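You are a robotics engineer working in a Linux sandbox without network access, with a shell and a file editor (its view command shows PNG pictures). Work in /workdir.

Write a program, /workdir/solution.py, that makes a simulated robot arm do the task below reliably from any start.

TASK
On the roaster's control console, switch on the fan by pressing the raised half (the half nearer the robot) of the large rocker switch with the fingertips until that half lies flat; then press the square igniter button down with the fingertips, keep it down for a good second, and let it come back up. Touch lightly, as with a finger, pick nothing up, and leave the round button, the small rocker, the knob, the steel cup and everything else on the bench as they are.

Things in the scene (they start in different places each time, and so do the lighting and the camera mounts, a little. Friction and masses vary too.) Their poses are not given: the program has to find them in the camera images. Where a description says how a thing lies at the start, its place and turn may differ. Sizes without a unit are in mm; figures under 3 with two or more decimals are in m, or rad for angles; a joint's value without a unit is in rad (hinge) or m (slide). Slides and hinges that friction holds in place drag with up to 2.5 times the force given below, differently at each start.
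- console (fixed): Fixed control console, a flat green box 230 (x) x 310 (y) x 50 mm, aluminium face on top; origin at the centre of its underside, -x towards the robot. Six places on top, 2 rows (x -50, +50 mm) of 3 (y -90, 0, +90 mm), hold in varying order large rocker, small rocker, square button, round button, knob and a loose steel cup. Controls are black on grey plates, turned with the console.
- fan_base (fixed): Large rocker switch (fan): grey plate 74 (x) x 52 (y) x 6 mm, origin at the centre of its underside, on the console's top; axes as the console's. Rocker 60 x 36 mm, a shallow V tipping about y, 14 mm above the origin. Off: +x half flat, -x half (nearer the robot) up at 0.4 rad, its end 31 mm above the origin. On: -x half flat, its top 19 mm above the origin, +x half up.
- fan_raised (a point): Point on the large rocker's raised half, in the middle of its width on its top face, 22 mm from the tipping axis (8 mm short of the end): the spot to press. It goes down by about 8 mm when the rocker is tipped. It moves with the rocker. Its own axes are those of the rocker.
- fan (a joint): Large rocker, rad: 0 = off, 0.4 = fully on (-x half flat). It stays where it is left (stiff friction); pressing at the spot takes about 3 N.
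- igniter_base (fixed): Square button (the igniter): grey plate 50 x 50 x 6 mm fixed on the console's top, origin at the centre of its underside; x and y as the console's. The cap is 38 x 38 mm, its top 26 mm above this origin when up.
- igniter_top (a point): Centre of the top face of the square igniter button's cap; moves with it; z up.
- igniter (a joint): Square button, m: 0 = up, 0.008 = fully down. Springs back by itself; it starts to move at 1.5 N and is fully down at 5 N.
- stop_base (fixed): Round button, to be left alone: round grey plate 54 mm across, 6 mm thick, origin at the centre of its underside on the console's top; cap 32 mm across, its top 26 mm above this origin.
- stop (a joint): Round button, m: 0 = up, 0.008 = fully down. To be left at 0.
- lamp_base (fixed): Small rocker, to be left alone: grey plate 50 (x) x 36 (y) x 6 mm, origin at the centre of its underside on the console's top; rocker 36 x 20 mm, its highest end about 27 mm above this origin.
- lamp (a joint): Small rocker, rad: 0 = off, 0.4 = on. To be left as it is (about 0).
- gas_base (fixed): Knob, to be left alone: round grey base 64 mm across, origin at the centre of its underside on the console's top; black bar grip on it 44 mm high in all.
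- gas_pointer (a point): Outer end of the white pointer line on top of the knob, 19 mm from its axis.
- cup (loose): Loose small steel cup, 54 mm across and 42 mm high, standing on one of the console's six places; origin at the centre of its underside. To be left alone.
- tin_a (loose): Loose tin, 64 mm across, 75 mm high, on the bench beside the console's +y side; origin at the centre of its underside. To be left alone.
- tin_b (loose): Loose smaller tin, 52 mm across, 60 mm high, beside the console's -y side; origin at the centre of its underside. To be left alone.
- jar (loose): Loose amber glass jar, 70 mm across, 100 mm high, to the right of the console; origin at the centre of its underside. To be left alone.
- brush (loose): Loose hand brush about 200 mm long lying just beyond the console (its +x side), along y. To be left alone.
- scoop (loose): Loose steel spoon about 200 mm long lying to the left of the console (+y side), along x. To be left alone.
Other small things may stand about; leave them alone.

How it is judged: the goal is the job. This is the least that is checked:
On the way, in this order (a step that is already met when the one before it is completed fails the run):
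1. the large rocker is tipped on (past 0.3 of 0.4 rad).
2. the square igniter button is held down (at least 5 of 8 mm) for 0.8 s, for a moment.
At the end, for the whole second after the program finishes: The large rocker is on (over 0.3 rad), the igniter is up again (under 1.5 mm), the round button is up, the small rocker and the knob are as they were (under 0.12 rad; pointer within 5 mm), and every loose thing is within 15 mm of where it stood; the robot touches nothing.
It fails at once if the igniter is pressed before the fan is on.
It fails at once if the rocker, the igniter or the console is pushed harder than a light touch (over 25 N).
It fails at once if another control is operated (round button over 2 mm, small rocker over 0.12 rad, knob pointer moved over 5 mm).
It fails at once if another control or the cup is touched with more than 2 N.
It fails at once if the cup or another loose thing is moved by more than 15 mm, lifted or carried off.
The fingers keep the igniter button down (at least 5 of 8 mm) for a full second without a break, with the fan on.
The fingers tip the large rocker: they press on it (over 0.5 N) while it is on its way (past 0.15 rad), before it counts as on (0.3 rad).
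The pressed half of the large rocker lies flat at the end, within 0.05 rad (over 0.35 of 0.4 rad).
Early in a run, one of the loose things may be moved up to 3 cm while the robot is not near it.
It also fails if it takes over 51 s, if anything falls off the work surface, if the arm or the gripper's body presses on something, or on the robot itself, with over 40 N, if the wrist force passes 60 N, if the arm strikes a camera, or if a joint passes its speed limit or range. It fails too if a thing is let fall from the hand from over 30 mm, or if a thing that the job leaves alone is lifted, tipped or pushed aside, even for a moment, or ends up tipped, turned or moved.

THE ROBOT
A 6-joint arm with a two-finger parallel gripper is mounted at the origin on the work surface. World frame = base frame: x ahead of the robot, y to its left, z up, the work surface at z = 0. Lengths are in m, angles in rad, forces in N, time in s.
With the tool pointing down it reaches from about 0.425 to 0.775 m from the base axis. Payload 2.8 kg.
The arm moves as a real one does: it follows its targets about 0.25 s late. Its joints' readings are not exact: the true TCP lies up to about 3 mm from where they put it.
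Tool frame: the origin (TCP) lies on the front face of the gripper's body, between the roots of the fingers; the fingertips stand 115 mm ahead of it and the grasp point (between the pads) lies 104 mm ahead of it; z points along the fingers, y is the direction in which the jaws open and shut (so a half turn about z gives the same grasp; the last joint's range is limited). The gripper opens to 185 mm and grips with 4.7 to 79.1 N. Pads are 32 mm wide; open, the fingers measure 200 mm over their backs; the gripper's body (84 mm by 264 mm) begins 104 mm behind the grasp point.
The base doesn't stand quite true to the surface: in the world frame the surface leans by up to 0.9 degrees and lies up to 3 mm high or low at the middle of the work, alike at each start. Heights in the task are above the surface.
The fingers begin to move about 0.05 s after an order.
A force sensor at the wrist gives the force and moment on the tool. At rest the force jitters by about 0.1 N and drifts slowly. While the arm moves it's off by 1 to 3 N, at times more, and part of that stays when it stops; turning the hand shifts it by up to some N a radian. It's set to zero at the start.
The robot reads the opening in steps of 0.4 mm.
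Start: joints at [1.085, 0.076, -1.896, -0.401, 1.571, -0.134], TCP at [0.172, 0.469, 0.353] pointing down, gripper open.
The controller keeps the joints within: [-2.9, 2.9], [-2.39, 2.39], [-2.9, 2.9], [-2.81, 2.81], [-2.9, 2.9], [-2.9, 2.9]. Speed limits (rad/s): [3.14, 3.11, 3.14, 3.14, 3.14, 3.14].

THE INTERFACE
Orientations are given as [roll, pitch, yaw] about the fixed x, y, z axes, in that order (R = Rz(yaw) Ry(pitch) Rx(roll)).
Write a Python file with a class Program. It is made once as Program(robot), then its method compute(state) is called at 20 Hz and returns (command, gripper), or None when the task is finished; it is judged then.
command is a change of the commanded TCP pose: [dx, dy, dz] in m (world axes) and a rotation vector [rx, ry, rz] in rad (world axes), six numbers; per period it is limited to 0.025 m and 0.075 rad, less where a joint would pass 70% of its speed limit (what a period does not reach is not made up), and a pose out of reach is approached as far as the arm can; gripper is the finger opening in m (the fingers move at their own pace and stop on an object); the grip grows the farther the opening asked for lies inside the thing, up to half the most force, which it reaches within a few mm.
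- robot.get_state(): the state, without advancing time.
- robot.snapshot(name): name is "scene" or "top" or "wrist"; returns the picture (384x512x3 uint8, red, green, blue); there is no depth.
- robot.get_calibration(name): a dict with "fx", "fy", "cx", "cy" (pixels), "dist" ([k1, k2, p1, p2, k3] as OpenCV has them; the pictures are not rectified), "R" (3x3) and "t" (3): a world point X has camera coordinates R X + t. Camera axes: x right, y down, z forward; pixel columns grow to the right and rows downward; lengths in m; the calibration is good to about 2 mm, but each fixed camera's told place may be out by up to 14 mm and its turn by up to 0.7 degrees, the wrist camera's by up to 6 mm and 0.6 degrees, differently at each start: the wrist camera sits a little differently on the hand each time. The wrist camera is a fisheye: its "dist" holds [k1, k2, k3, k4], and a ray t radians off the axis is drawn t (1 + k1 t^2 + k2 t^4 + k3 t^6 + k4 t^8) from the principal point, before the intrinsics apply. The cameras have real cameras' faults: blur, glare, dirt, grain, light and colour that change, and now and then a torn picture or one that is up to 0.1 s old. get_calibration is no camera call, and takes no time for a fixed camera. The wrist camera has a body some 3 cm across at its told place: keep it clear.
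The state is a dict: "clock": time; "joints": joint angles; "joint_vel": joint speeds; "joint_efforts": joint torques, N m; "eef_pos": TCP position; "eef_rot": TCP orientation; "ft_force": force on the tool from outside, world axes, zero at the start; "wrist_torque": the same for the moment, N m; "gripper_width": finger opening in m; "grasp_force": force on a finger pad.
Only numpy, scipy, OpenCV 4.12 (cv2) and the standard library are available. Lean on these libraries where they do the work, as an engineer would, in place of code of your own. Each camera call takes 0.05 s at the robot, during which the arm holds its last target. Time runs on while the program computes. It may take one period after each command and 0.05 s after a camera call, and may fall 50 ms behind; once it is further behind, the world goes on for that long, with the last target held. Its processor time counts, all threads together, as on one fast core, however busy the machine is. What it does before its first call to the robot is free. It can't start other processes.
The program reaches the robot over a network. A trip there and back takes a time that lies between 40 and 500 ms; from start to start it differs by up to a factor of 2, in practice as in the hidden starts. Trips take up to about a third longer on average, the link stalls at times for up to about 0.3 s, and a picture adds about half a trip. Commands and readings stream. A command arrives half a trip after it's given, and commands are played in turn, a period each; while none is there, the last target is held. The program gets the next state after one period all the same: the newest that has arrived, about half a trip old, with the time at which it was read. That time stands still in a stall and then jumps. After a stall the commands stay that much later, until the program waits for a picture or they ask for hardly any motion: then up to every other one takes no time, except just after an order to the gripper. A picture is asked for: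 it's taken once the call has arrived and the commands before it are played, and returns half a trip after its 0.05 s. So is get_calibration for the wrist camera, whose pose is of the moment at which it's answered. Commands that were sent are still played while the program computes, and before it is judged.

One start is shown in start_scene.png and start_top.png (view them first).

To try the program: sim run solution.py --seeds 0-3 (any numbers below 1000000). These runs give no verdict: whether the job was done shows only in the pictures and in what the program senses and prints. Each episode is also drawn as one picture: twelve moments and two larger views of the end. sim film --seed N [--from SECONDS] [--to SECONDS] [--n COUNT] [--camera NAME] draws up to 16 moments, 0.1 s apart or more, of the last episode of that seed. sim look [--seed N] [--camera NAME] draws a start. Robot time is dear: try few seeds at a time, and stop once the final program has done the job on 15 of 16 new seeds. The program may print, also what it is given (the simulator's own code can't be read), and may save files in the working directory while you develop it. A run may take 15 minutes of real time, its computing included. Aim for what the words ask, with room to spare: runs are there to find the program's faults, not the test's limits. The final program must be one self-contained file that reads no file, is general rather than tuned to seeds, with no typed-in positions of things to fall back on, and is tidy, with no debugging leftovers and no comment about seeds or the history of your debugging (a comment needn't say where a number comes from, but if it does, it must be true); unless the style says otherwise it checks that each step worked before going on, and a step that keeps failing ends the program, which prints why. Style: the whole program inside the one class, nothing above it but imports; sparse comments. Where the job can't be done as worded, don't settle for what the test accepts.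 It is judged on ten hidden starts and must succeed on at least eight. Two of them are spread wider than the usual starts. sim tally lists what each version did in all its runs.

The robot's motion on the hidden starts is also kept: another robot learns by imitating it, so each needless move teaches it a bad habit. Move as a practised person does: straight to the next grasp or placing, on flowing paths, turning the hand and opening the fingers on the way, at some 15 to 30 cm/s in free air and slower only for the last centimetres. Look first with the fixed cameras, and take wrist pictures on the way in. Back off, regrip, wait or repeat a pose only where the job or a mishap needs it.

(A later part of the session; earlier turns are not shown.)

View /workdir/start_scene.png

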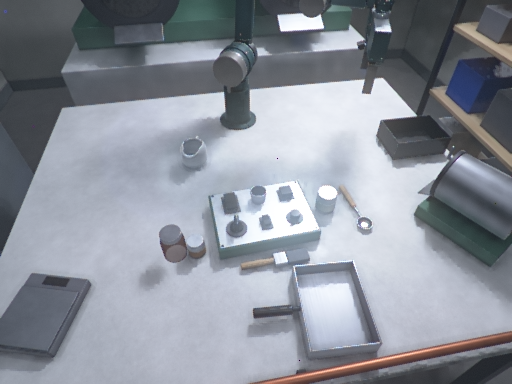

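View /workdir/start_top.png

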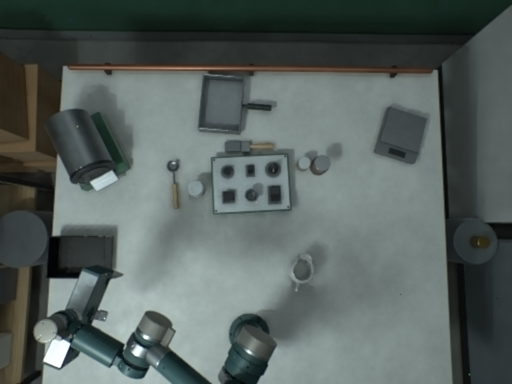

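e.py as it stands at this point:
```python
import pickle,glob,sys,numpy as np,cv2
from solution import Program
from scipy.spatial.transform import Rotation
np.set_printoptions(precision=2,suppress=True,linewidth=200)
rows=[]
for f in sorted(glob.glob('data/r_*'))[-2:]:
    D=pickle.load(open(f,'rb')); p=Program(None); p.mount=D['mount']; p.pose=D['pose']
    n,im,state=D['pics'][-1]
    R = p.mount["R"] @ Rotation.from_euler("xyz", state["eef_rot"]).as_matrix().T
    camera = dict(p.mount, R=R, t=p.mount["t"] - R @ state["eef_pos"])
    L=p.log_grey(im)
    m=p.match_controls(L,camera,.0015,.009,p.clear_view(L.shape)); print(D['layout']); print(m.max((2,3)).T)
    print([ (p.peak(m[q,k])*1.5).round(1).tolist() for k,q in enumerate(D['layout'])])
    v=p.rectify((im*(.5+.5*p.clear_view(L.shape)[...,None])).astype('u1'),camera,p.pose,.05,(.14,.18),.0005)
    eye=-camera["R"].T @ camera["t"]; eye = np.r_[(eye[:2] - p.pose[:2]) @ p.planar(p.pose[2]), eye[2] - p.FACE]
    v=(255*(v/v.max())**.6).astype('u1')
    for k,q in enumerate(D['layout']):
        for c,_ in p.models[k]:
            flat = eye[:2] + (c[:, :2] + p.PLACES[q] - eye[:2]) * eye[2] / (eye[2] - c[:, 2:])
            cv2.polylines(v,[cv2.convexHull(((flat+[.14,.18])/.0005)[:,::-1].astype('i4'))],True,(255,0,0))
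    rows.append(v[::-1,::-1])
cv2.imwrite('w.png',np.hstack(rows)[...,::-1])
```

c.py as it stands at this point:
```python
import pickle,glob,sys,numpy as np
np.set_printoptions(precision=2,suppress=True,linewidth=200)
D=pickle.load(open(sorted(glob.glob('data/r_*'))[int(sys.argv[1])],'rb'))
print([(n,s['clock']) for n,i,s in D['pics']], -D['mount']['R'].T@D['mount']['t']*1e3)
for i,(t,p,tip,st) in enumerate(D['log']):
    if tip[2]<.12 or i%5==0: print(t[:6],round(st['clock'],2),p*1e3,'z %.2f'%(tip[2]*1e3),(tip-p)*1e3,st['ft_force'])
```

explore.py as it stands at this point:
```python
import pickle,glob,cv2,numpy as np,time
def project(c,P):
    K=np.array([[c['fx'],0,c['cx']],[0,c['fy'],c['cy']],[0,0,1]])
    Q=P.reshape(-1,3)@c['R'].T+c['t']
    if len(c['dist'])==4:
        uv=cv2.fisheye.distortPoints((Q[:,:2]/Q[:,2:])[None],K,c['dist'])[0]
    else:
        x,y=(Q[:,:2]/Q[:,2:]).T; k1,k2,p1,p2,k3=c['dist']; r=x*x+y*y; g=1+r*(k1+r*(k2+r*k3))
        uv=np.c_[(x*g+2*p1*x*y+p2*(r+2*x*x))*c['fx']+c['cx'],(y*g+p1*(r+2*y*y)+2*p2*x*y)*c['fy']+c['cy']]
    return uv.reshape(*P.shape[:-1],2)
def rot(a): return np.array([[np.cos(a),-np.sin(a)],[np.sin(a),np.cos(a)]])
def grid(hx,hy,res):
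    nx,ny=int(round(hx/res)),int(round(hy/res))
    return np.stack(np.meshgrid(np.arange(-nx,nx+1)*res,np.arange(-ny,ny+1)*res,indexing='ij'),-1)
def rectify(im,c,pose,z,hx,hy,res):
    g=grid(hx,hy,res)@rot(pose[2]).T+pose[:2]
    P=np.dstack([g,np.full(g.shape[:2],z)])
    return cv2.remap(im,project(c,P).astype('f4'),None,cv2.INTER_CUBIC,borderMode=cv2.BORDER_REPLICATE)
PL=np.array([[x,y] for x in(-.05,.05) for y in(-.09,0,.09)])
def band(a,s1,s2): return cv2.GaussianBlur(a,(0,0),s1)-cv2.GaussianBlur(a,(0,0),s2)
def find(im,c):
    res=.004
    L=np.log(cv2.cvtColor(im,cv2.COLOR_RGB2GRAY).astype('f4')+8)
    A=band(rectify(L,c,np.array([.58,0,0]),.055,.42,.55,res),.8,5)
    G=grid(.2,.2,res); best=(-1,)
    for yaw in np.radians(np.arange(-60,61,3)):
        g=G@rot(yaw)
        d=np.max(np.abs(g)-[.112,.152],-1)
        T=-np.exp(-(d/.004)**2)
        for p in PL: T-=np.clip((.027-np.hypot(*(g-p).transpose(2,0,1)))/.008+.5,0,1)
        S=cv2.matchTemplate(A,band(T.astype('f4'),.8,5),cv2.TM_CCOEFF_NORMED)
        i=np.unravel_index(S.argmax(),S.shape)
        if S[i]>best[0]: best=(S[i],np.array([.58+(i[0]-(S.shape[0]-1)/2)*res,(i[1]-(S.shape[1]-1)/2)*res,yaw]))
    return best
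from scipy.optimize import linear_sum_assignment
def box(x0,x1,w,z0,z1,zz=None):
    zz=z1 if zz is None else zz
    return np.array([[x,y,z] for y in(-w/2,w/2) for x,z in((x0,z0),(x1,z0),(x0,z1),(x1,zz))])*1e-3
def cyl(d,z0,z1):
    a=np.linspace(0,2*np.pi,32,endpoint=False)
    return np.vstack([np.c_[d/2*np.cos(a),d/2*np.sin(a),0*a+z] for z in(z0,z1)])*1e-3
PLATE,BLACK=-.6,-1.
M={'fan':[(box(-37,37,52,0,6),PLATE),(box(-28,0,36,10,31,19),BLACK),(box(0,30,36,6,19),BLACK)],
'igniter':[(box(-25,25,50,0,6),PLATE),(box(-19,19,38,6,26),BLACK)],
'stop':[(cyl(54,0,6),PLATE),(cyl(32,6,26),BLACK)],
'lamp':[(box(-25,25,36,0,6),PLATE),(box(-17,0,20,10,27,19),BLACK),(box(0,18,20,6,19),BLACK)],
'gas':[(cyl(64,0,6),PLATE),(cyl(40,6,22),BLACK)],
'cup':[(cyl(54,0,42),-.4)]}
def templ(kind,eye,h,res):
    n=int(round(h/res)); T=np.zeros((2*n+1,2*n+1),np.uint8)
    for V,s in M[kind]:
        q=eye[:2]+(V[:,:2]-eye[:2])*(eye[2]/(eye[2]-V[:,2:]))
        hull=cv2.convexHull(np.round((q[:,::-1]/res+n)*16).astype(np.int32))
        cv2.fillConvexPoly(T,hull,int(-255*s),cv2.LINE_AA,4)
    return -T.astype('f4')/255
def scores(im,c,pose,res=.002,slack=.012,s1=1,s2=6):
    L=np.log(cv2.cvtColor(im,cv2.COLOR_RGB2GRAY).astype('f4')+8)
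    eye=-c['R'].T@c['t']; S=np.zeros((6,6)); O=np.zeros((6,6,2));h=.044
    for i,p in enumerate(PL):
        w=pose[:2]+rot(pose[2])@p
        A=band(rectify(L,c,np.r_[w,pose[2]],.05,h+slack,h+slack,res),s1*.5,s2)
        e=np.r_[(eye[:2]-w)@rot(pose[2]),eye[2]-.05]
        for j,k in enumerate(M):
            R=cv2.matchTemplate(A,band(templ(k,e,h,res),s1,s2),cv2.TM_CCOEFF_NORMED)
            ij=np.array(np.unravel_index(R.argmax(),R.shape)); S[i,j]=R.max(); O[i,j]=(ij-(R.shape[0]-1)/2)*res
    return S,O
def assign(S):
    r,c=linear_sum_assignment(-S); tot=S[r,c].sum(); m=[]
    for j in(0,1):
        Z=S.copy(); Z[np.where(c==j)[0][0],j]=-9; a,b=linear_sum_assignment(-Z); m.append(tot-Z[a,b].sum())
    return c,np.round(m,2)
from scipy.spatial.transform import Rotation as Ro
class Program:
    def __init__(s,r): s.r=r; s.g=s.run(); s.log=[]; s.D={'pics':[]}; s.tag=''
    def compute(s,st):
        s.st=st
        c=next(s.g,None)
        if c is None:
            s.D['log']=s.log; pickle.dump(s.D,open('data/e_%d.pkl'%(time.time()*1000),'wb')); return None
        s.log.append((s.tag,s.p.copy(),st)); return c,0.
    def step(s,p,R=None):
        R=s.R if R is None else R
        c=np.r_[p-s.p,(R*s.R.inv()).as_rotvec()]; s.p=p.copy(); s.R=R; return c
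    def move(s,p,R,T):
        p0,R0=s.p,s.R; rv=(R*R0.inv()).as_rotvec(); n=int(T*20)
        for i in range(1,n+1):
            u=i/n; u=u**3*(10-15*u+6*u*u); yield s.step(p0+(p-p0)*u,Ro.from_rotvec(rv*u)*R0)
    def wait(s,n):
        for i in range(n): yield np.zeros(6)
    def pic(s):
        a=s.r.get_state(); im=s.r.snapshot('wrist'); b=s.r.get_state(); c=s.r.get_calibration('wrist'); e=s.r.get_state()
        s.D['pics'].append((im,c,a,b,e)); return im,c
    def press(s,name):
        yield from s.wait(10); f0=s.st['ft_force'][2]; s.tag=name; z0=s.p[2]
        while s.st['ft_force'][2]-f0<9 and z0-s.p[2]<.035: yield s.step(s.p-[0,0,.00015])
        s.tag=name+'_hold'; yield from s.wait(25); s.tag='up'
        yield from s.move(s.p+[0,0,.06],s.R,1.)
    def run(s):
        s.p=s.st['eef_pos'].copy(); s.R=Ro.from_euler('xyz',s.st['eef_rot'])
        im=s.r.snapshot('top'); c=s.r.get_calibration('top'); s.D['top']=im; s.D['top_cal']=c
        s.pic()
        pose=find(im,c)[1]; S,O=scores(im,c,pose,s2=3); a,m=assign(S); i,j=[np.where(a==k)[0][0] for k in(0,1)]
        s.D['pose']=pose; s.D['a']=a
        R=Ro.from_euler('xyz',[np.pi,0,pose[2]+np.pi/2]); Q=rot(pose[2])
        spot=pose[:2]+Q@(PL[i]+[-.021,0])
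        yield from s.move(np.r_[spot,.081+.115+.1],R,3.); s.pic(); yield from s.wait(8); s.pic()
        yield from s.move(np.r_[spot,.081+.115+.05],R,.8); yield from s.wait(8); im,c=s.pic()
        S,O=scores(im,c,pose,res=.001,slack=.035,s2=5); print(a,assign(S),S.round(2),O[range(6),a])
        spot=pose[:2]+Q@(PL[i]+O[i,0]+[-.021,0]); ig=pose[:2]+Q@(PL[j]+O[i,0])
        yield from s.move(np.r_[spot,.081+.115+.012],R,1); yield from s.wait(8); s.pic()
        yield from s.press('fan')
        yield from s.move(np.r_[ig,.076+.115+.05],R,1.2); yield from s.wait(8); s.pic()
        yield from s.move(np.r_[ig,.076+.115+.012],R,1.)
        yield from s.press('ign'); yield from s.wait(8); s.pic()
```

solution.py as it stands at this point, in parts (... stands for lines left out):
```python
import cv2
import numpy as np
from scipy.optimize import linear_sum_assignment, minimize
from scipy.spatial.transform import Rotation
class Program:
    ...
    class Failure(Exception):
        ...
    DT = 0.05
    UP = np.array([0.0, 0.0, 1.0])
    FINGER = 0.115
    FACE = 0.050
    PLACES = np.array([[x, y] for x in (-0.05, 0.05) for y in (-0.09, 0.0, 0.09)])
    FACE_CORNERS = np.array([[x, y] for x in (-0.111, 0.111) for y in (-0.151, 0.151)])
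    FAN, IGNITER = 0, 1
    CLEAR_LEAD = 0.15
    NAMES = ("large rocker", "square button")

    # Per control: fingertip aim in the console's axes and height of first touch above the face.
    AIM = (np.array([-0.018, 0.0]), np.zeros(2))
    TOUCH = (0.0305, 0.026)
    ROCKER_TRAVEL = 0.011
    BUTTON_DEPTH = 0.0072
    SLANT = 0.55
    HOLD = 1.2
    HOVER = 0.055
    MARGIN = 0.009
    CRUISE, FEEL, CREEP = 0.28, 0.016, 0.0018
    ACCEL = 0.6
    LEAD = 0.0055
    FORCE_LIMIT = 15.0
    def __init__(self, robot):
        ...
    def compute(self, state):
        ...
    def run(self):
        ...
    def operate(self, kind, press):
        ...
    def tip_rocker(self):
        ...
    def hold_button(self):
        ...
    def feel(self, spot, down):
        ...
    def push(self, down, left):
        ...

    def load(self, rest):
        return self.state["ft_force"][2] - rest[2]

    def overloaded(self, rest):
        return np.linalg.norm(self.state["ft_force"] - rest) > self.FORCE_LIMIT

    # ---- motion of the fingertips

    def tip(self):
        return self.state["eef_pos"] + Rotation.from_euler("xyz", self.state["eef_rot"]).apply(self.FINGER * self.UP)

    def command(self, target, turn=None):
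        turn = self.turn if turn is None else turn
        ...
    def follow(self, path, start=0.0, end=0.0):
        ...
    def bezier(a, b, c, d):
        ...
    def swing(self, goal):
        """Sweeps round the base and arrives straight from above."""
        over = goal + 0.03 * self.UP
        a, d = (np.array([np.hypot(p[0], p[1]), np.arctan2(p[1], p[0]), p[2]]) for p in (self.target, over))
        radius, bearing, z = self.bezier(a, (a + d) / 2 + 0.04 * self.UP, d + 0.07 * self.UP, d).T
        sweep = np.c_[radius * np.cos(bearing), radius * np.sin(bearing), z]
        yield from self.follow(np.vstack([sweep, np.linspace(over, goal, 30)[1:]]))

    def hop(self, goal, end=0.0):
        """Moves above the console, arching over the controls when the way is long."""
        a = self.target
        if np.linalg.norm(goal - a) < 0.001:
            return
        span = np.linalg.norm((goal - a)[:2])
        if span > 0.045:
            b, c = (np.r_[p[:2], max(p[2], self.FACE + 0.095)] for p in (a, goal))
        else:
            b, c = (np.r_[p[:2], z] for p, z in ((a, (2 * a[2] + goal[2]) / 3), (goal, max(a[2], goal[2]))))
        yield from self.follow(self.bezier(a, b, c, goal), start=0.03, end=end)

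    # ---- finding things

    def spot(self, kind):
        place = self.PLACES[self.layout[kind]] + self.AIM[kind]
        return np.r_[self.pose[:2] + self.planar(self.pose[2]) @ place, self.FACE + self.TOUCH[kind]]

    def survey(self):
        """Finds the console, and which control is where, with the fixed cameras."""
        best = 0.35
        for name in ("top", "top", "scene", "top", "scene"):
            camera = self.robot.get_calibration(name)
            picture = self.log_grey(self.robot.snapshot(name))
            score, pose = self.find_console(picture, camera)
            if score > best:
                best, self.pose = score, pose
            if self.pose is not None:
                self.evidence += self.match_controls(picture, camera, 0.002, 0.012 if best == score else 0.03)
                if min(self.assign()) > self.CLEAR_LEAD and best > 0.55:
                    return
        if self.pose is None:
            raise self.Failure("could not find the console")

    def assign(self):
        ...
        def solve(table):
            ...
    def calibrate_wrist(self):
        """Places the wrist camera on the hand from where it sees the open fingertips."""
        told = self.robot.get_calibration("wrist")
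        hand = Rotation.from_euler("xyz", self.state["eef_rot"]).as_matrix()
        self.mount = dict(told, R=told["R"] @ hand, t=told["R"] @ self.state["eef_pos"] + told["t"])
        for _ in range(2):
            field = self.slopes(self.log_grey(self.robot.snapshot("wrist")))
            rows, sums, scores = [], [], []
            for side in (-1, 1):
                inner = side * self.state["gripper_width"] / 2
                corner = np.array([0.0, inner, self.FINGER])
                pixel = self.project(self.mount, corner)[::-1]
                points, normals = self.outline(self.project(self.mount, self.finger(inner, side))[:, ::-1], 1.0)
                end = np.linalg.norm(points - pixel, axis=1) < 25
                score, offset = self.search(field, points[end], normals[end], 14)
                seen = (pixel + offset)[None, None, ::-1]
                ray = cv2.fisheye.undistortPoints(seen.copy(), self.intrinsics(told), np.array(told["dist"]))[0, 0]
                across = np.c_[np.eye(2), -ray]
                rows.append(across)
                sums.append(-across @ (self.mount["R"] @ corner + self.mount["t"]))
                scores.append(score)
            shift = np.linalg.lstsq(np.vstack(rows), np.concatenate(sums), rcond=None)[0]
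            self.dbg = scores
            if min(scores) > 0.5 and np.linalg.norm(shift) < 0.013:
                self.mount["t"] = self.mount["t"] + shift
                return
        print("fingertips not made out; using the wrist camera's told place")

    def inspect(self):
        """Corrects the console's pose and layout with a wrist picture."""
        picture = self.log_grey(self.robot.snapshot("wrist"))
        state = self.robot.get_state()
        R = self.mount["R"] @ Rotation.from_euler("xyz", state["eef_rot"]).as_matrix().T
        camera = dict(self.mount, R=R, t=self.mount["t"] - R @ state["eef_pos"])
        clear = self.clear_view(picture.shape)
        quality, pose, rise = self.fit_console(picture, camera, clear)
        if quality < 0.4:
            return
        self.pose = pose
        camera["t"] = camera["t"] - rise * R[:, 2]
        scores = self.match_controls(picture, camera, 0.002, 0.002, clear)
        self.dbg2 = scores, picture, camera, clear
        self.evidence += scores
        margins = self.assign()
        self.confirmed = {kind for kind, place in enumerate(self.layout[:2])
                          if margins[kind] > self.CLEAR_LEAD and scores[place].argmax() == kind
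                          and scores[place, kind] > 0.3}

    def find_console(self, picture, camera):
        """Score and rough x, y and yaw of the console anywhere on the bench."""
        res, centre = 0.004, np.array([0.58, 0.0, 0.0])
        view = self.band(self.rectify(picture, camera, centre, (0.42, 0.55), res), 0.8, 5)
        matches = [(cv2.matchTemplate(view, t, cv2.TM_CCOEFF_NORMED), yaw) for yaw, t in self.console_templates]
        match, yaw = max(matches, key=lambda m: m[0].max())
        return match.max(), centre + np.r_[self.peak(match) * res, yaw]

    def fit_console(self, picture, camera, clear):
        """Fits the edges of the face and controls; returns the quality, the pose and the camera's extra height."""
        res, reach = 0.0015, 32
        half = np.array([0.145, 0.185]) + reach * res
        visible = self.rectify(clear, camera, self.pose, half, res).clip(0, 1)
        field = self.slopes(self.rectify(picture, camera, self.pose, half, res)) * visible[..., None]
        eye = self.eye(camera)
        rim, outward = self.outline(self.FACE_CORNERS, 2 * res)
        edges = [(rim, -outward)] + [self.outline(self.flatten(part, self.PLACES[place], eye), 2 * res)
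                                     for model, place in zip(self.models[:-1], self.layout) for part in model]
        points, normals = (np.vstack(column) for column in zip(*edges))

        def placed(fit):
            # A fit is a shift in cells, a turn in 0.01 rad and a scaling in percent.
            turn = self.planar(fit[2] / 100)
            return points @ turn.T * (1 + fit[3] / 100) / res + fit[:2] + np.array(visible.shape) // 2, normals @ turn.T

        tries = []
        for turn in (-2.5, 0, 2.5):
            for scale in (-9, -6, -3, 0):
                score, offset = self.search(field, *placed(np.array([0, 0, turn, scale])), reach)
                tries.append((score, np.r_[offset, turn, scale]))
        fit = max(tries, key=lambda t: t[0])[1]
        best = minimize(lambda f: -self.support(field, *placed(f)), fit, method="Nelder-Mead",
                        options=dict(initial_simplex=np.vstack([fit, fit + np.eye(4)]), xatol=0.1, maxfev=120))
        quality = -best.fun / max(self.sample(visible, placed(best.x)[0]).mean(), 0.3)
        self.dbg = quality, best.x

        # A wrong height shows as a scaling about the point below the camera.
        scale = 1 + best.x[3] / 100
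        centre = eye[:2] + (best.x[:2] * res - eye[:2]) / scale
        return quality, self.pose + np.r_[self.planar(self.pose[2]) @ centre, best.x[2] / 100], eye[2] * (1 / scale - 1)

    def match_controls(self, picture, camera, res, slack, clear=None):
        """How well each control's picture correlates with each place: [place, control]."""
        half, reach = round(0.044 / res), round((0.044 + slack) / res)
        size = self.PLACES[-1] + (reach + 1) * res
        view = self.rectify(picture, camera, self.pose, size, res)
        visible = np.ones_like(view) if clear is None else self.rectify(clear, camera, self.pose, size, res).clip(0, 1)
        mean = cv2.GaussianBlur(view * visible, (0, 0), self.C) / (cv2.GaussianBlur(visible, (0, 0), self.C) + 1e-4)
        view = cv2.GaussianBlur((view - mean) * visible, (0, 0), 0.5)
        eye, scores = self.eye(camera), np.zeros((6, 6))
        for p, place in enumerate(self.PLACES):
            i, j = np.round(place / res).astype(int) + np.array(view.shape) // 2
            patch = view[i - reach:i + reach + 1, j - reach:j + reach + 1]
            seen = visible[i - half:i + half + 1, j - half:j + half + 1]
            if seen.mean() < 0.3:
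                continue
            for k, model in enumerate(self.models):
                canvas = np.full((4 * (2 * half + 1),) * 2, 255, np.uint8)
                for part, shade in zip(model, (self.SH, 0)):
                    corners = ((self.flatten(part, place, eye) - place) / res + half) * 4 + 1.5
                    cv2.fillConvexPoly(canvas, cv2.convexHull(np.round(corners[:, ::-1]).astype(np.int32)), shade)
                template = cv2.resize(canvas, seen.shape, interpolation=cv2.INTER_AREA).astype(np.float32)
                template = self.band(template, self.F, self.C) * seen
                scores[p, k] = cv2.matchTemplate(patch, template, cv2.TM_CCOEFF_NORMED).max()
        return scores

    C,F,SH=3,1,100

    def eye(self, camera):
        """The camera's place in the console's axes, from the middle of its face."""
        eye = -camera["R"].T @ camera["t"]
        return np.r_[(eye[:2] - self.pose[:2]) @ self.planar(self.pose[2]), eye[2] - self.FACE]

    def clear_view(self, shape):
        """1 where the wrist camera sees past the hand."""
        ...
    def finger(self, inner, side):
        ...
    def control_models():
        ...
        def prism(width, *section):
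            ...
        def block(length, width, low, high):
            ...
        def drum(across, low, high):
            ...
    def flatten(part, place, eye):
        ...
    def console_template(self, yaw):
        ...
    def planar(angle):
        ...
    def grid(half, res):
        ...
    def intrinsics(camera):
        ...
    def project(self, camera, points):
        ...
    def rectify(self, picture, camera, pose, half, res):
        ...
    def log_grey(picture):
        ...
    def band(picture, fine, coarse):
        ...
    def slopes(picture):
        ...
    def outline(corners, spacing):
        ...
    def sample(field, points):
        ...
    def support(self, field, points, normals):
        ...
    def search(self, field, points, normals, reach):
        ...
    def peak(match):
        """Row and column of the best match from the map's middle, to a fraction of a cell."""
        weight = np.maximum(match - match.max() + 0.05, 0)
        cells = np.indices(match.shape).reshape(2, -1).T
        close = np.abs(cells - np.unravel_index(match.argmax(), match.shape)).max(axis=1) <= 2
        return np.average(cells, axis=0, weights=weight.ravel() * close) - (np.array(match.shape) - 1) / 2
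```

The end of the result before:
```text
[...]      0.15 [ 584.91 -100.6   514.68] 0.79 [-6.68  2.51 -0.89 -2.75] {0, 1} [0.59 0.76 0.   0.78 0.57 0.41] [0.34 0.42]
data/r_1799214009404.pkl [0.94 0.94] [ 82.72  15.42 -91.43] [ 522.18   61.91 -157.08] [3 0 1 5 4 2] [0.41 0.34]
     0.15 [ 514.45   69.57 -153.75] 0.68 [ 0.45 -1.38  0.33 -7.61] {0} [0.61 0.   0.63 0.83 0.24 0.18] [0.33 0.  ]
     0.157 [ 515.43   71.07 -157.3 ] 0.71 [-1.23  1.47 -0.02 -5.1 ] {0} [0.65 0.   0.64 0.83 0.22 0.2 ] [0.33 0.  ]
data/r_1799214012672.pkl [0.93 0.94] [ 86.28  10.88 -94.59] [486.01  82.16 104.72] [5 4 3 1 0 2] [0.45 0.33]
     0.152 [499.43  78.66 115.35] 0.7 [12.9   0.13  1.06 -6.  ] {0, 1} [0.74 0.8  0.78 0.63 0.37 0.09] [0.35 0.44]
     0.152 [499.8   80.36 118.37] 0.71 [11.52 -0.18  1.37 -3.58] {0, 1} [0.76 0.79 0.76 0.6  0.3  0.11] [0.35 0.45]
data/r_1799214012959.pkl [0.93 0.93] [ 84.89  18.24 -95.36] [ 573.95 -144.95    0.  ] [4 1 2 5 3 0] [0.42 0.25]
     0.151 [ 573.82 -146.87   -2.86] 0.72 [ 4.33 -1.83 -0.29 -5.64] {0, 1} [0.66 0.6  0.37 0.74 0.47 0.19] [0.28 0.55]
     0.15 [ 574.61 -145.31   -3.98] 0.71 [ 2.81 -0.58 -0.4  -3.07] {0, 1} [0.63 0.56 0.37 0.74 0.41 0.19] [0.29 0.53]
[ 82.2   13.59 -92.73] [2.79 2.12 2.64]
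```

```bash
cd /workdir; cat > e.py <<'E'
import pickle,glob,sys,numpy as np,cv2
from solution import Program
np.set_printoptions(precision=2,suppress=True,linewidth=200)
T,W=pickle.load(open('tw.pkl','rb')); rows=[]; p=Program(None)
for idx in (3,5,11,19):
    p.pose,lay,L,camera,clear=W[idx]
    v=p.rectify(L,camera,p.pose,(.13,.18),.0005); v=cv2.cvtColor(cv2.normalize(v,None,0,255,cv2.NORM_MINMAX).astype('u1'),cv2.COLOR_GRAY2BGR)
    eye=p.eye(camera)
    sh=[p.FACE_CORNERS]+[p.flatten(c,p.PLACES[q],eye) for k,q in enumerate(lay) for c in p.models[k]]
    for flat in sh:
        for q in p.outline(flat,.003)[0]: cv2.circle(v,tuple(np.round((q+[.13,.18])/.0005)[::-1].astype(int).tolist()),1,(0,0,255))
    rows.append(v[::-1,::-1])
cv2.imwrite('w.png',np.vstack([np.hstack(rows[:2]),np.hstack(rows[2:])]))
for C,F,SH in [(3,1,100),(2,.8,100),(2,.8,60),(3,.8,60),(3,1,30),(2,.7,130),(1.5,.7,80),(4,1,60)]:
    p.C,p.F,p.SH=C,F,SH; o=[]
    for S,sl in((T,.012),(W,.002)):
        m=[]
        for p.pose,lay,L,camera,clear in S:
            p.evidence=E=p.match_controls(L,camera,.002,sl,clear)
            if E[lay[1],1]==0: continue
            mm=p.assign(); ok=(p.layout[:2]==lay[:2]).all()
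            m.append([x*(1 if ok else -1) for x in mm]+[E[lay[k],k]-np.delete(E[lay[k]],k).max() for k in(0,1)]+[E[lay[k],k] for k in (0,1)])
        o+=[np.min(m,0),np.mean(m,0)]
    print(C,F,SH,*o)
E
python3 e.py
```

View /workdir/w.png

```text
3 1 100 [0.29 0.18 0.08 0.15 0.66 0.74] [0.39 0.34 0.16 0.26 0.76 0.83] [0.13 0.17 0.17 0.03 0.51 0.56] [0.43 0.42 0.31 0.33 0.63 0.74]
2 0.8 100 [ 0.24  0.28 -0.03  0.15  0.49  0.64] [0.34 0.35 0.08 0.27 0.61 0.73] [0.14 0.14 0.16 0.05 0.43 0.47] [0.43 0.46 0.28 0.3  0.54 0.66]
2 0.8 60 [0.19 0.17 0.01 0.07 0.43 0.58] [0.33 0.31 0.09 0.21 0.59 0.68] [0.26 0.25 0.11 0.05 0.39 0.52] [0.46 0.47 0.27 0.28 0.58 0.67]
3 0.8 60 [0.27 0.24 0.07 0.08 0.58 0.69] [0.38 0.33 0.14 0.22 0.71 0.78] [0.24 0.24 0.15 0.03 0.54 0.59] [0.48 0.44 0.31 0.3  0.66 0.74]
3 1 30 [0.23 0.14 0.07 0.01 0.53 0.65] [0.37 0.29 0.14 0.16 0.7  0.76] [0.27 0.22 0.11 0.04 0.51 0.57] [0.48 0.41 0.3  0.27 0.67 0.74]
2 0.7 130 [ 0.14  0.13 -0.05  0.18  0.47  0.56] [0.29 0.3  0.06 0.27 0.57 0.7 ] [-0.   -0.13  0.08 -0.04  0.36  0.37] [0.35 0.39 0.24 0.27 0.47 0.62]
1.5 0.7 80 [ 0.13  0.17 -0.09  0.1   0.34  0.49] [0.26 0.26 0.03 0.2  0.47 0.59] [0.26 0.26 0.12 0.06 0.35 0.47] [0.44 0.46 0.25 0.25 0.52 0.61]
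4 1 60 [0.25 0.16 0.11 0.07 0.7  0.77] [0.38 0.26 0.17 0.17 0.79 0.85] [0.22 0.18 0.16 0.03 0.61 0.67] [0.46 0.36 0.31 0.28 0.72 0.79]
```

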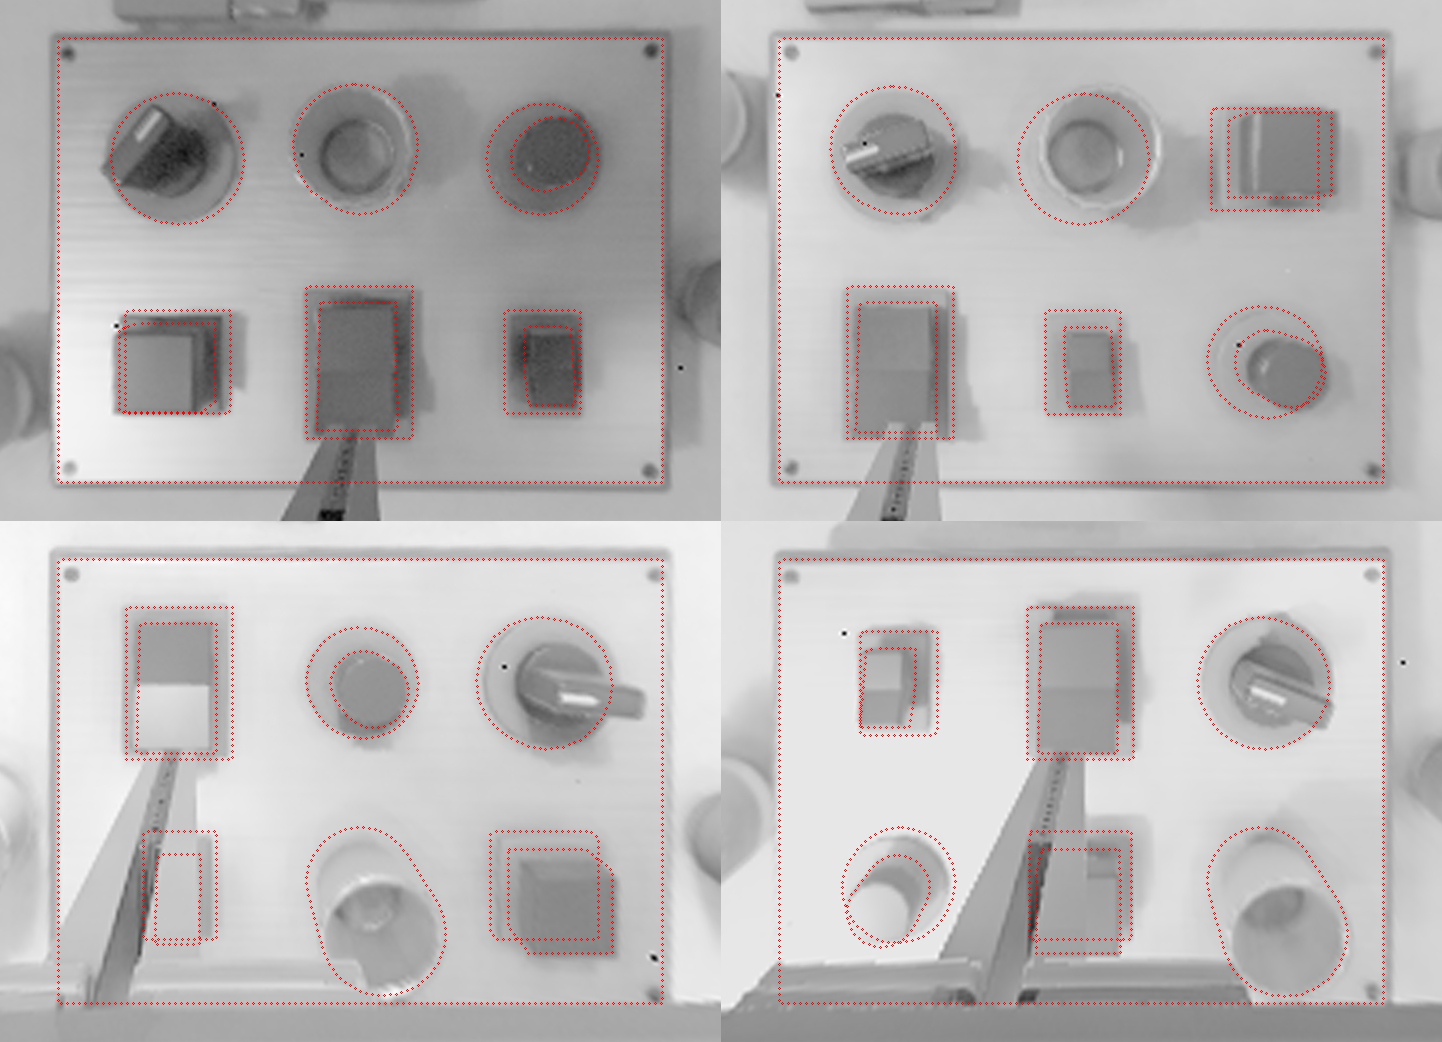

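```bash
cd /workdir; python3 - <<'E'
s=open('solution.py').read()
a=s.index('    # Per control: fingertip'); b=s.index('    # ---- motion of the fingertips')
s=s[:a]+'''    # Per control: fingertip aim in the console's axes, height of first touch above the face, force that tells of it.
    AIM = (np.array([-0.017, 0.0]), np.zeros(2))
    TOUCH = (0.030, 0.026)
    TOUCH_FORCE = (1.7, 1.0)
    ROCKER_TRAVEL = 0.0103
    BUTTON_DEPTH = 0.0074
    SLANT = 0.55
    HOLD = 1.1

    HOVER = 0.055
    MARGIN = 0.004
    CRUISE, FEEL, CREEP = 0.28, 0.014, 0.0018
    ACCEL = 0.6
    LEAD = 0.0055
    FORCE_LIMIT = 16.0

    def __init__(self, robot):
        cv2.setNumThreads(1)
        self.robot = robot
        self.models = self.control_models()
        self.console_templates = [self.console_template(yaw) for yaw in self.YAWS]
        self.pose = self.layout = None
        self.evidence = np.zeros((6, 6))
        self.confirmed = set()
        self.felt = {}
        self.steps = self.run()

    def compute(self, state):
        self.state = state
        command = next(self.steps, None)
        return None if command is None else (command, 0.0)

    # ---- the job

    def run(self):
        self.target = self.tip()
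        self.turn = Rotation.from_euler("xyz", self.state["eef_rot"])
        try:
            self.survey()
            self.calibrate_wrist()
            yield from self.swing(self.spot(self.FAN) + self.HOVER * self.UP)
            self.inspect()
            yield from self.operate(self.FAN, self.tip_rocker)
            yield from self.operate(self.IGNITER, self.hold_button)
        except self.Failure as why:
            print("stopped:", why)
        if self.target[2] < self.FACE + 0.06:
            yield from self.hop(np.r_[self.target[:2], self.FACE + 0.075])
            yield from self.settle(0.02)

    def operate(self, kind, press):
        for _ in range(4):
            if kind not in self.confirmed:
                yield from self.hop(self.spot(kind) + self.HOVER * self.UP)
                yield from self.settle(0.01)
                self.inspect()
            trouble = (yield from press()) if kind in self.confirmed else "not made out in the wrist picture"
            if not trouble:
                return
            print(f"{self.NAMES[kind]}: {trouble}")
            self.confirmed.discard(kind)
        raise self.Failure(f"the {self.NAMES[kind]} kept failing ({trouble})")

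    def tip_rocker(self):
        """Presses until the rocker's stop is felt; returns what went wrong, if anything."""
        # The raised end swings towards the robot as it sinks; pressing that way spares the drag and softens the stop.
        away = self.planar(self.pose[2])[:, 0] + self.target[:2] / np.linalg.norm(self.target[:2])
        down = np.r_[-self.SLANT * away / np.linalg.norm(away), -1.0]
        top, rest = yield from self.feel(self.FAN, down)
        if top is None:
            return "nothing felt at its height"
        flat, drag = top - self.ROCKER_TRAVEL, [2.5]
        while self.target[2] > flat - 0.007:
            load, depth = self.load(rest), top - self.tip()[2]
            if depth < self.ROCKER_TRAVEL - 0.002:
                drag.append(max(load, 2.5))
            elif load > 1.4 * np.median(drag[-5:]) + 2.0:
                print(f"rocker flat after {depth * 1e3:.1f} mm")
                return None
            if self.overloaded(rest):
                return f"blocked after {depth * 1e3:.1f} mm"
            yield self.push(down, self.target[2] - flat, self.tip()[2])
        return "no stop felt"

    def hold_button(self):
        """Holds the button just short of its stop; returns what went wrong, if anything."""
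        top, rest = yield from self.feel(self.IGNITER, -self.UP)
        if top is None:
            return "nothing felt at its height"
        bottom, since = top - self.BUTTON_DEPTH, None
        deadline = self.state["clock"] + 8.0
        while self.target[2] > bottom - 0.007 and self.state["clock"] < deadline:
            load, depth = self.load(rest), top - self.tip()[2]
            if self.overloaded(rest):
                return f"blocked after {depth * 1e3:.1f} mm"
            since = (since or self.state["clock"]) if depth > 0.0055 and load > (3.4 if since else 3.9) else None
            if since and self.state["clock"] - since > self.HOLD:
                print(f"button held {depth * 1e3:.1f} mm down with {load:.1f} N")
                return None
            if load > 6.5:
                yield self.command(self.target + self.CREEP * self.DT * self.UP)
            elif since and load > 4.1:
                yield np.zeros(6)
            else:
                yield self.push(-self.UP, self.target[2] - bottom, self.tip()[2])
        return "it did not stay down"

    # ---- touch

    def feel(self, kind, down):
        """Comes down on a control until the force steps up; returns that height (or None) and the force before it."""
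        spot = self.spot(kind)
        if kind in self.felt:
            # It may be pressed in already, so the height felt before stands.
            yield from self.hop(np.r_[spot[:2], self.felt[kind]] - 0.002 * down)
            yield from self.settle(0.002)
            return self.felt[kind], np.array(self.state["ft_force"])
        if self.FAN in self.felt:
            spot[2] += self.felt[self.FAN] - self.spot(self.FAN)[2]
        start = spot - self.MARGIN * down
        yield from self.hop(start, end=self.FEEL)
        heights, forces = [], []
        while self.target[2] > spot[2] - 0.011 - self.LEAD:
            heights.append(self.tip()[2])
            forces.append(np.array(self.state["ft_force"]))
            if len(forces) > 4 and heights[-2] < start[2] + 0.003:
                rest = np.median(forces[-14:-2], axis=0)
                touching = np.array(forces)[:, 2] - rest[2] > self.TOUCH_FORCE[kind]
                if touching[-2:].all() or self.load(rest) > 3.0:
                    free = np.flatnonzero(~touching)[-1]
                    self.felt[kind] = heights[free] - min((heights[free] - heights[free + 1]) / 2, 0.0004)
                    return self.felt[kind], rest
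            yield self.push(down, np.inf, min(heights[-1], start[2]))
        return None, None

    def push(self, down, left, reached):
        """One period of pressing: slows to a creep as `left` runs out, and never runs far below `reached`."""
        step = np.clip(left * 0.5, self.CREEP * self.DT, self.FEEL * self.DT)
        room = (self.LEAD if left > 0 else self.LEAD / 2) - (reached - self.target[2])
        return self.command(self.target + down * np.clip(room, 0.0, step))

    def load(self, rest):
        return self.state["ft_force"][2] - rest[2]

    def overloaded(self, rest):
        return np.linalg.norm(self.state["ft_force"] - rest) > self.FORCE_LIMIT

'''+s[b:]
a=s.index('    def hop('); b=s.index('    # ---- finding things')
s=s[:a]+'''    def hop(self, goal, end=0.0):
        """Leaves and arrives vertically, arching over the controls when the way is long."""
        a = self.target
        if np.linalg.norm(goal - a) < 0.001:
            return
        height = (a[2] + goal[2]) / 2
        if np.linalg.norm((goal - a)[:2]) > 0.05:
            height = max(height, self.FACE + 0.095)
        yield from self.follow(self.bezier(a, np.r_[a[:2], height], np.r_[goal[:2], height], goal), 0.03, end)

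    def settle(self, within):
        for _ in range(30):
            if np.linalg.norm(self.tip() - self.target) < within:
                return
            yield np.zeros(6)

'''+s[b:]
s=s.replace('''        self.dbg2 = scores, picture, camera, clear
        self.evidence += scores
        margins = self.assign()
        self.confirmed = {kind for kind, place in enumerate(self.layout[:2])
                          if margins[kind] > self.CLEAR_LEAD and scores[place].argmax() == kind
                          and scores[place, kind] > 0.3}
''','''        self.evidence += scores
        self.confirmed = {kind for kind, margin in enumerate(self.assign()) if margin > 0.25}
''')
s=s.replace('''        scores = self.match_controls(picture, camera, 0.002, 0.002, clear)
        self.evidence += scores
''','''        self.evidence += self.match_controls(picture, camera, 0.002, clear)
''')
s=s.replace('self.match_controls(picture, camera, 0.002, 0.012 if','self.match_controls(picture, camera, 0.012 if')
s=s.replace('''camera, res, slack, clear=None):
        """How well each control's picture correlates with each place: [place, control]."""
''','''camera, slack, clear=None):
        """How well each control's picture correlates with each place: [place, control]."""
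        res = 0.002
''')
s=s.replace('''        matches = [(cv2.matchTemplate(view, t, cv2.TM_CCOEFF_NORMED), yaw) for yaw, t in self.console_templates]
        match, yaw = max(matches, key=lambda m: m[0].max())
        return match.max(), centre + np.r_[self.peak(match) * res, yaw]
''','''        match = np.dstack([cv2.matchTemplate(view, t, cv2.TM_CCOEFF_NORMED) for t in self.console_templates])
        return match.max(), centre + self.peak(match) * [res, res, self.YAWS[1] - self.YAWS[0]]
''')
a=s.index('        """Row and column of the best')
s=s[:a]+'''        """Offset of the best match from the map's middle, to a fraction of a cell."""
        cells = np.argwhere(match > match.max() - 0.1)
        cells = cells[np.abs(cells - np.unravel_index(match.argmax(), match.shape)).max(axis=1) <= 2]
        weights = match[tuple(cells.T)] - match.max() + 0.1
        return np.average(cells, axis=0, weights=weights) - (np.array(match.shape) - 1) / 2
'''
s=s.replace('    CLEAR_LEAD = 0.15\n','    YAWS = np.radians(np.arange(-66, 67, 3))\n').replace('self.CLEAR_LEAD','0.15')
s=s.replace('    C,F,SH=3,1,100\n\n','').replace('self.C)','3)').replace('self.F,','1,').replace('self.SH','80')
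s=s.replace('            self.dbg = scores\n','').replace('        self.dbg = quality, best.x\n','')
open('solution.py','w').write(s)
w=open('wrap.txt').read()
w=w.replace("    def compute(s,st):","""    def fit_console(s,*a):
        r=super().fit_console(*a); print('quality %.2f rise %.1f'%(r[0],r[2]*1e3)); return r
    def compute(s,st):""").replace("s.layout,s.confirmed)","s.layout,s.confirmed,np.round(s.assign(),2))").replace("s.D['layout']=s.layout","s.D['layout']=s.layout; s.D['felt']=s.felt; print({k:(s.spot(k)[:2].round(3),round((v-s.spot(k)[2])*1e3,1)) for k,v in s.felt.items()})")
open('wrap.txt','w').write(w)
E
(cat solution.py wrap.txt; cat <<'E'
    def probe(s,xy,z,name):
        p=np.r_[s.pose[:2]+s.planar(s.pose[2])@xy,z]
        yield from s.hop(s.target*[1,1,0]+[0,0,.11]); yield from s.hop(p*[1,1,0]+[0,0,.11]); yield from s.hop(p); yield from s.settle(.0015)
        f=s.state['ft_force'][2]; z0=s.tip()[2]
        while s.state['ft_force'][2]-f<.7: z0=s.tip()[2]; yield s.command(s.target-[0,0,.00006])
        print(name,z0*1e3,s.tip()[2]*1e3)
    def operate(s,kind,press):
        yield from super().operate(kind,press)
        if kind==0:
            c=s.PLACES[s.layout[0]]; t=s.felt[0]; print('first touch',t*1e3,'now',s.tip()[2]*1e3)
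            yield from s.probe(c+[.019,0],t+.003,'far end')
            yield from s.probe(c+[-.024,0],t-.008,'flat half')
            yield from s.probe(c+[0,.045 if c[1]<.05 else -.045],t-.027,'face')
E
) > dev.py; sim run dev.py --seeds 0-0;  python3 c.py -1 | awk '$2>3 && $2<7.5'
```

```text
seed 0: ran (29.11 s, 0.17 s of it while the program computed)
  peaks (forces smoothed over 0.04 s; joint_speed as a share of its limit): {'wrist_N': 8.91, 'joint_speed': 0.22}
  printed:
    quality 0.69 rise 22.4
    inspect [ 0.5552  0.0046 -0.3902] [ 0.5468  0.0068 -0.3724] [1 4 0 5 2 3] {0, 1} [1.23 0.66]
    rocker flat after 10.5 mm
    first touch 77.46989487962854 now 66.98223079403571
    far end 78.53294836775842 78.47385525152202
    flat half 67.08361090565703 67.0185822749975
    face 47.87625639407005 47.837065342304555
    button held 7.1 mm down with 4.6 N
    {0: (array([0.484, 0.031]), np.float64(-2.5)), 1: (array([ 0.593, -0.011]), np.float64(-0.9))}
    data/r_1799214351853.pkl
seed 0 drawn, picture: /workdir/pics/film_30_0.png
1 run
follow 3.07 [493.19  30.09 147.17] z 205.38 [-1.14 39.99 58.21] [ 0.63 -0.82  0.63]
follow 3.33 [493.17  30.09 132.63] z 172.13 [ 2.67  5.87 39.49] [ 1.34 -2.11 -0.29]
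follow 3.85 [487.7   30.69  99.75] z 137.61 [ 6.82 -0.39 37.86] [ 0.67 -0.75  0.41]
feel 4.1 [486.19  30.87  83.3 ] z 119.04 [ 6.65 -0.45 35.74] [ 0.87 -1.04  0.45]
feel 4.15 [485.81  30.93  82.6 ] z 112.50 [ 5.69 -0.41 29.9 ] [ 0.69 -1.29 -0.23]
feel 4.2 [485.43  30.99  81.9 ] z 106.03 [ 4.7  -0.37 24.13] [ 0.87 -1.2   0.17]
feel 4.24 [485.05  31.05  81.2 ] z 101.09 [ 4.06 -0.36 19.89] [ 0.58 -1.04 -0.12]
feel 4.29 [484.67  31.11  80.5 ] z 96.04 [ 3.47 -0.34 15.54] [ 0.16 -0.56 -0.65]
feel 4.34 [484.29  31.17  79.8 ] z 92.11 [ 3.14 -0.35 12.31] [ 0.14 -0.87 -0.99]
feel 4.4 [483.91  31.23  79.1 ] z 88.91 [ 3.03 -0.48  9.81] [ 0.03 -0.59 -0.47]
feel 4.45 [483.59  31.28  78.5 ] z 87.06 [ 3.12 -0.57  8.56] [ 0.67 -0.43 -0.58]
feel 4.49 [483.59  31.28  78.5 ] z 85.92 [ 2.96 -0.56  7.42] [ 0.53 -0.4  -0.3 ]
feel 4.55 [483.59  31.28  78.5 ] z 84.65 [ 2.7  -0.55  6.15] [ 0.78 -0.37 -0.15]
feel 4.59 [483.49  31.29  78.33] z 83.83 [ 2.54 -0.55  5.5 ] [ 0.71 -0.66 -0.21]
feel 4.65 [483.11  31.35  77.63] z 82.77 [ 2.51 -0.59  5.14] [ 0.62 -0.64 -0.08]
feel 4.7 [482.73  31.41  76.93] z 81.88 [ 2.47 -0.63  4.95] [ 0.34 -0.85  0.06]
feel 4.74 [482.35  31.47  76.23] z 81.23 [ 2.51 -0.67  5.  ] [ 0.46 -0.83  0.05]
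feel 4.79 [481.97  31.53  75.53] z 80.61 [ 2.57 -0.7   5.08] [ 0.36 -0.77 -0.18]
feel 4.85 [481.59  31.59  74.83] z 80.14 [ 2.75 -0.75  5.3 ] [ 0.5  -0.85 -0.13]
feel 4.88 [481.37  31.63  74.42] z 79.92 [ 2.91 -0.78  5.5 ] [ 0.54 -0.77  0.12]
feel 4.95 [481.08  31.67  73.88] z 79.38 [ 2.98 -0.82  5.5 ] [ 0.62 -0.56  0.08]
feel 5.0 [480.78  31.72  73.34] z 78.84 [ 2.99 -0.84  5.5 ] [ 0.63 -0.78  0.1 ]
feel 5.05 [480.43  31.77  72.69] z 78.19 [ 2.97 -0.87  5.5 ] [ 0.46 -0.77  0.03]
feel 5.09 [480.12  31.82  72.12] z 77.62 [ 2.96 -0.9   5.5 ] [ 0.71 -0.64  0.01]
tip_ro 5.15 [479.95  31.85  71.82] z 77.32 [ 3.25 -0.94  5.5 ] [-0.61 -0.67  5.33]
tip_ro 5.2 [479.72  31.89  71.38] z 76.88 [ 3.28 -0.93  5.5 ] [-1.08 -0.03  5.63]
tip_ro 5.25 [479.41  31.93  70.82] z 76.32 [ 3.24 -0.93  5.5 ] [-0.48  0.66  5.61]
tip_ro 5.29 [479.16  31.97  70.36] z 75.86 [ 3.25 -0.92  5.5 ] [-0.21  1.65  5.49]
tip_ro 5.35 [478.81  32.03  69.72] z 75.22 [ 3.26 -0.89  5.5 ] [0.17 2.53 5.52]
tip_ro 5.4 [478.53  32.07  69.19] z 74.69 [ 3.28 -0.82  5.5 ] [0.39 2.3  4.62]
tip_ro 5.45 [478.27  32.11  68.71] z 74.21 [ 3.31 -0.78  5.5 ] [0.85 2.   4.89]
tip_ro 5.49 [478.04  32.15  68.3 ] z 73.80 [ 3.33 -0.74  5.5 ] [1.53 1.78 4.68]
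tip_ro 5.55 [477.74  32.2   67.73] z 73.20 [ 3.33 -0.68  5.47] [2.68 1.58 4.24]
tip_ro 5.6 [477.58  32.22  67.45] z 72.67 [ 3.23 -0.62  5.22] [3.41 1.14 3.7 ]
tip_ro 5.64 [477.51  32.23  67.31] z 72.18 [ 3.04 -0.58  4.87] [3.42 0.52 3.47]
tip_ro 5.7 [477.46  32.24  67.22] z 71.44 [ 2.62 -0.52  4.22] [ 3.67 -0.19  3.54]
tip_ro 5.75 [477.41  32.25  67.13] z 70.80 [ 2.24 -0.47  3.67] [ 3.76 -0.67  3.49]
tip_ro 5.79 [477.41  32.25  67.13] z 70.29 [ 1.9  -0.42  3.16] [ 3.78 -0.98  3.63]
tip_ro 5.85 [477.36  32.26  67.04] z 69.63 [ 1.5  -0.35  2.59] [ 3.7  -0.95  3.32]
tip_ro 5.9 [477.31  32.26  66.95] z 69.16 [ 1.24 -0.28  2.21] [ 3.69 -1.27  3.57]
tip_ro 5.95 [477.26  32.27  66.86] z 68.79 [ 1.05 -0.23  1.93] [ 3.89 -1.16  3.49]
tip_ro 5.99 [477.21  32.28  66.77] z 68.57 [ 0.96 -0.22  1.8 ] [ 3.87 -0.79  3.41]
tip_ro 6.04 [477.16  32.29  66.68] z 68.38 [ 0.88 -0.2   1.69] [ 3.79 -1.17  3.5 ]
tip_ro 6.1 [477.11  32.29  66.59] z 68.22 [ 0.83 -0.17  1.63] [ 3.7  -1.13  3.55]
tip_ro 6.15 [477.07  32.3   66.5 ] z 68.11 [ 0.82 -0.16  1.61] [ 3.68 -1.42  3.48]
tip_ro 6.2 [477.02  32.31  66.41] z 68.01 [ 0.81 -0.14  1.59] [ 3.64 -1.43  3.56]
tip_ro 6.24 [476.97  32.32  66.32] z 67.92 [ 0.8  -0.13  1.6 ] [ 3.53 -1.42  3.49]
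tip_ro 6.3 [476.92  32.33  66.23] z 67.79 [ 0.78 -0.11  1.56] [ 3.57 -1.62  3.51]
tip_ro 6.35 [476.87  32.33  66.14] z 67.69 [ 0.77 -0.1   1.55] [ 3.66 -1.5   3.65]
tip_ro 6.4 [476.82  32.34  66.05] z 67.60 [ 0.77 -0.09  1.55] [ 3.98 -1.66  3.4 ]
tip_ro 6.44 [476.77  32.35  65.96] z 67.55 [ 0.81 -0.09  1.59] [ 3.99 -1.63  3.46]
tip_ro 6.5 [476.72  32.36  65.87] z 67.42 [ 0.78 -0.08  1.55] [ 3.7  -1.48  3.63]
tip_ro 6.54 [476.67  32.36  65.78] z 67.34 [ 0.77 -0.07  1.56] [ 3.74 -1.57  3.74]
tip_ro 6.6 [476.63  32.37  65.69] z 67.24 [ 0.77 -0.06  1.55] [ 3.9  -1.63  3.83]
tip_ro 6.65 [476.58  32.38  65.6 ] z 67.18 [ 0.81 -0.06  1.58] [ 4.06 -1.67  3.9 ]
tip_ro 6.7 [476.53  32.39  65.51] z 67.12 [ 0.85 -0.07  1.61] [ 4.04 -1.65  4.45]
tip_ro 6.75 [476.48  32.39  65.42] z 67.08 [ 0.9  -0.07  1.66] [ 3.74 -1.63  5.26]
tip_ro 6.8 [476.43  32.4   65.33] z 67.05 [ 0.95 -0.08  1.72] [ 3.35 -1.67  5.92]
tip_ro 6.84 [476.38  32.41  65.24] z 67.01 [ 0.99 -0.08  1.77] [ 3.02 -1.69  6.42]
follow 6.9 [476.38  32.41  67.5 ] z 66.98 [ 0.99 -0.08 -0.52] [ 2.55 -1.8   7.24]
follow 6.95 [476.38  32.41  71.25] z 66.95 [ 0.99 -0.08 -4.31] [ 2.29 -1.68  7.75]
follow 6.99 [476.38  32.41  76.51] z 66.92 [ 0.98 -0.08 -9.6 ] [ 2.18 -1.71  8.2 ]
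follow 7.05 [476.38  32.41  83.28] z 66.87 [  0.97  -0.07 -16.41] [ 1.79 -1.85  8.83]
follow 7.1 [476.38  32.41  91.18] z 66.86 [  0.96  -0.06 -24.32] [ 2.4  -1.7   8.65]
follow 7.15 [476.38  32.41  97.95] z 66.86 [  0.95  -0.06 -31.09] [ 2.37 -1.81  8.59]
follow 7.19 [476.38  32.41 103.22] z 66.92 [  0.73  -0.03 -36.3 ] [ 5.54 -1.26  5.32]
follow 7.25 [476.38  32.41 106.98] z 67.03 [ -1.41   0.14 -39.94] [ 2.46 -0.51  1.19]
follow 7.29 [476.38  32.41 109.22] z 67.52 [ -4.02   0.33 -41.7 ] [-0.38 -0.64 -1.99]
follow 7.34 [476.38  32.41 110.  ] z 70.37 [ -5.69   0.45 -39.63] [ 0.54 -0.96 -1.31]
follow 7.39 [478.48  31.68 110.  ] z 75.36 [ -7.76   1.18 -34.64] [-0.01 -0.36  0.39]
follow 7.44 [481.98  30.47 110.  ] z 81.30 [-10.53   2.34 -28.7 ] [ 0.07  0.12 -0.3 ]
```

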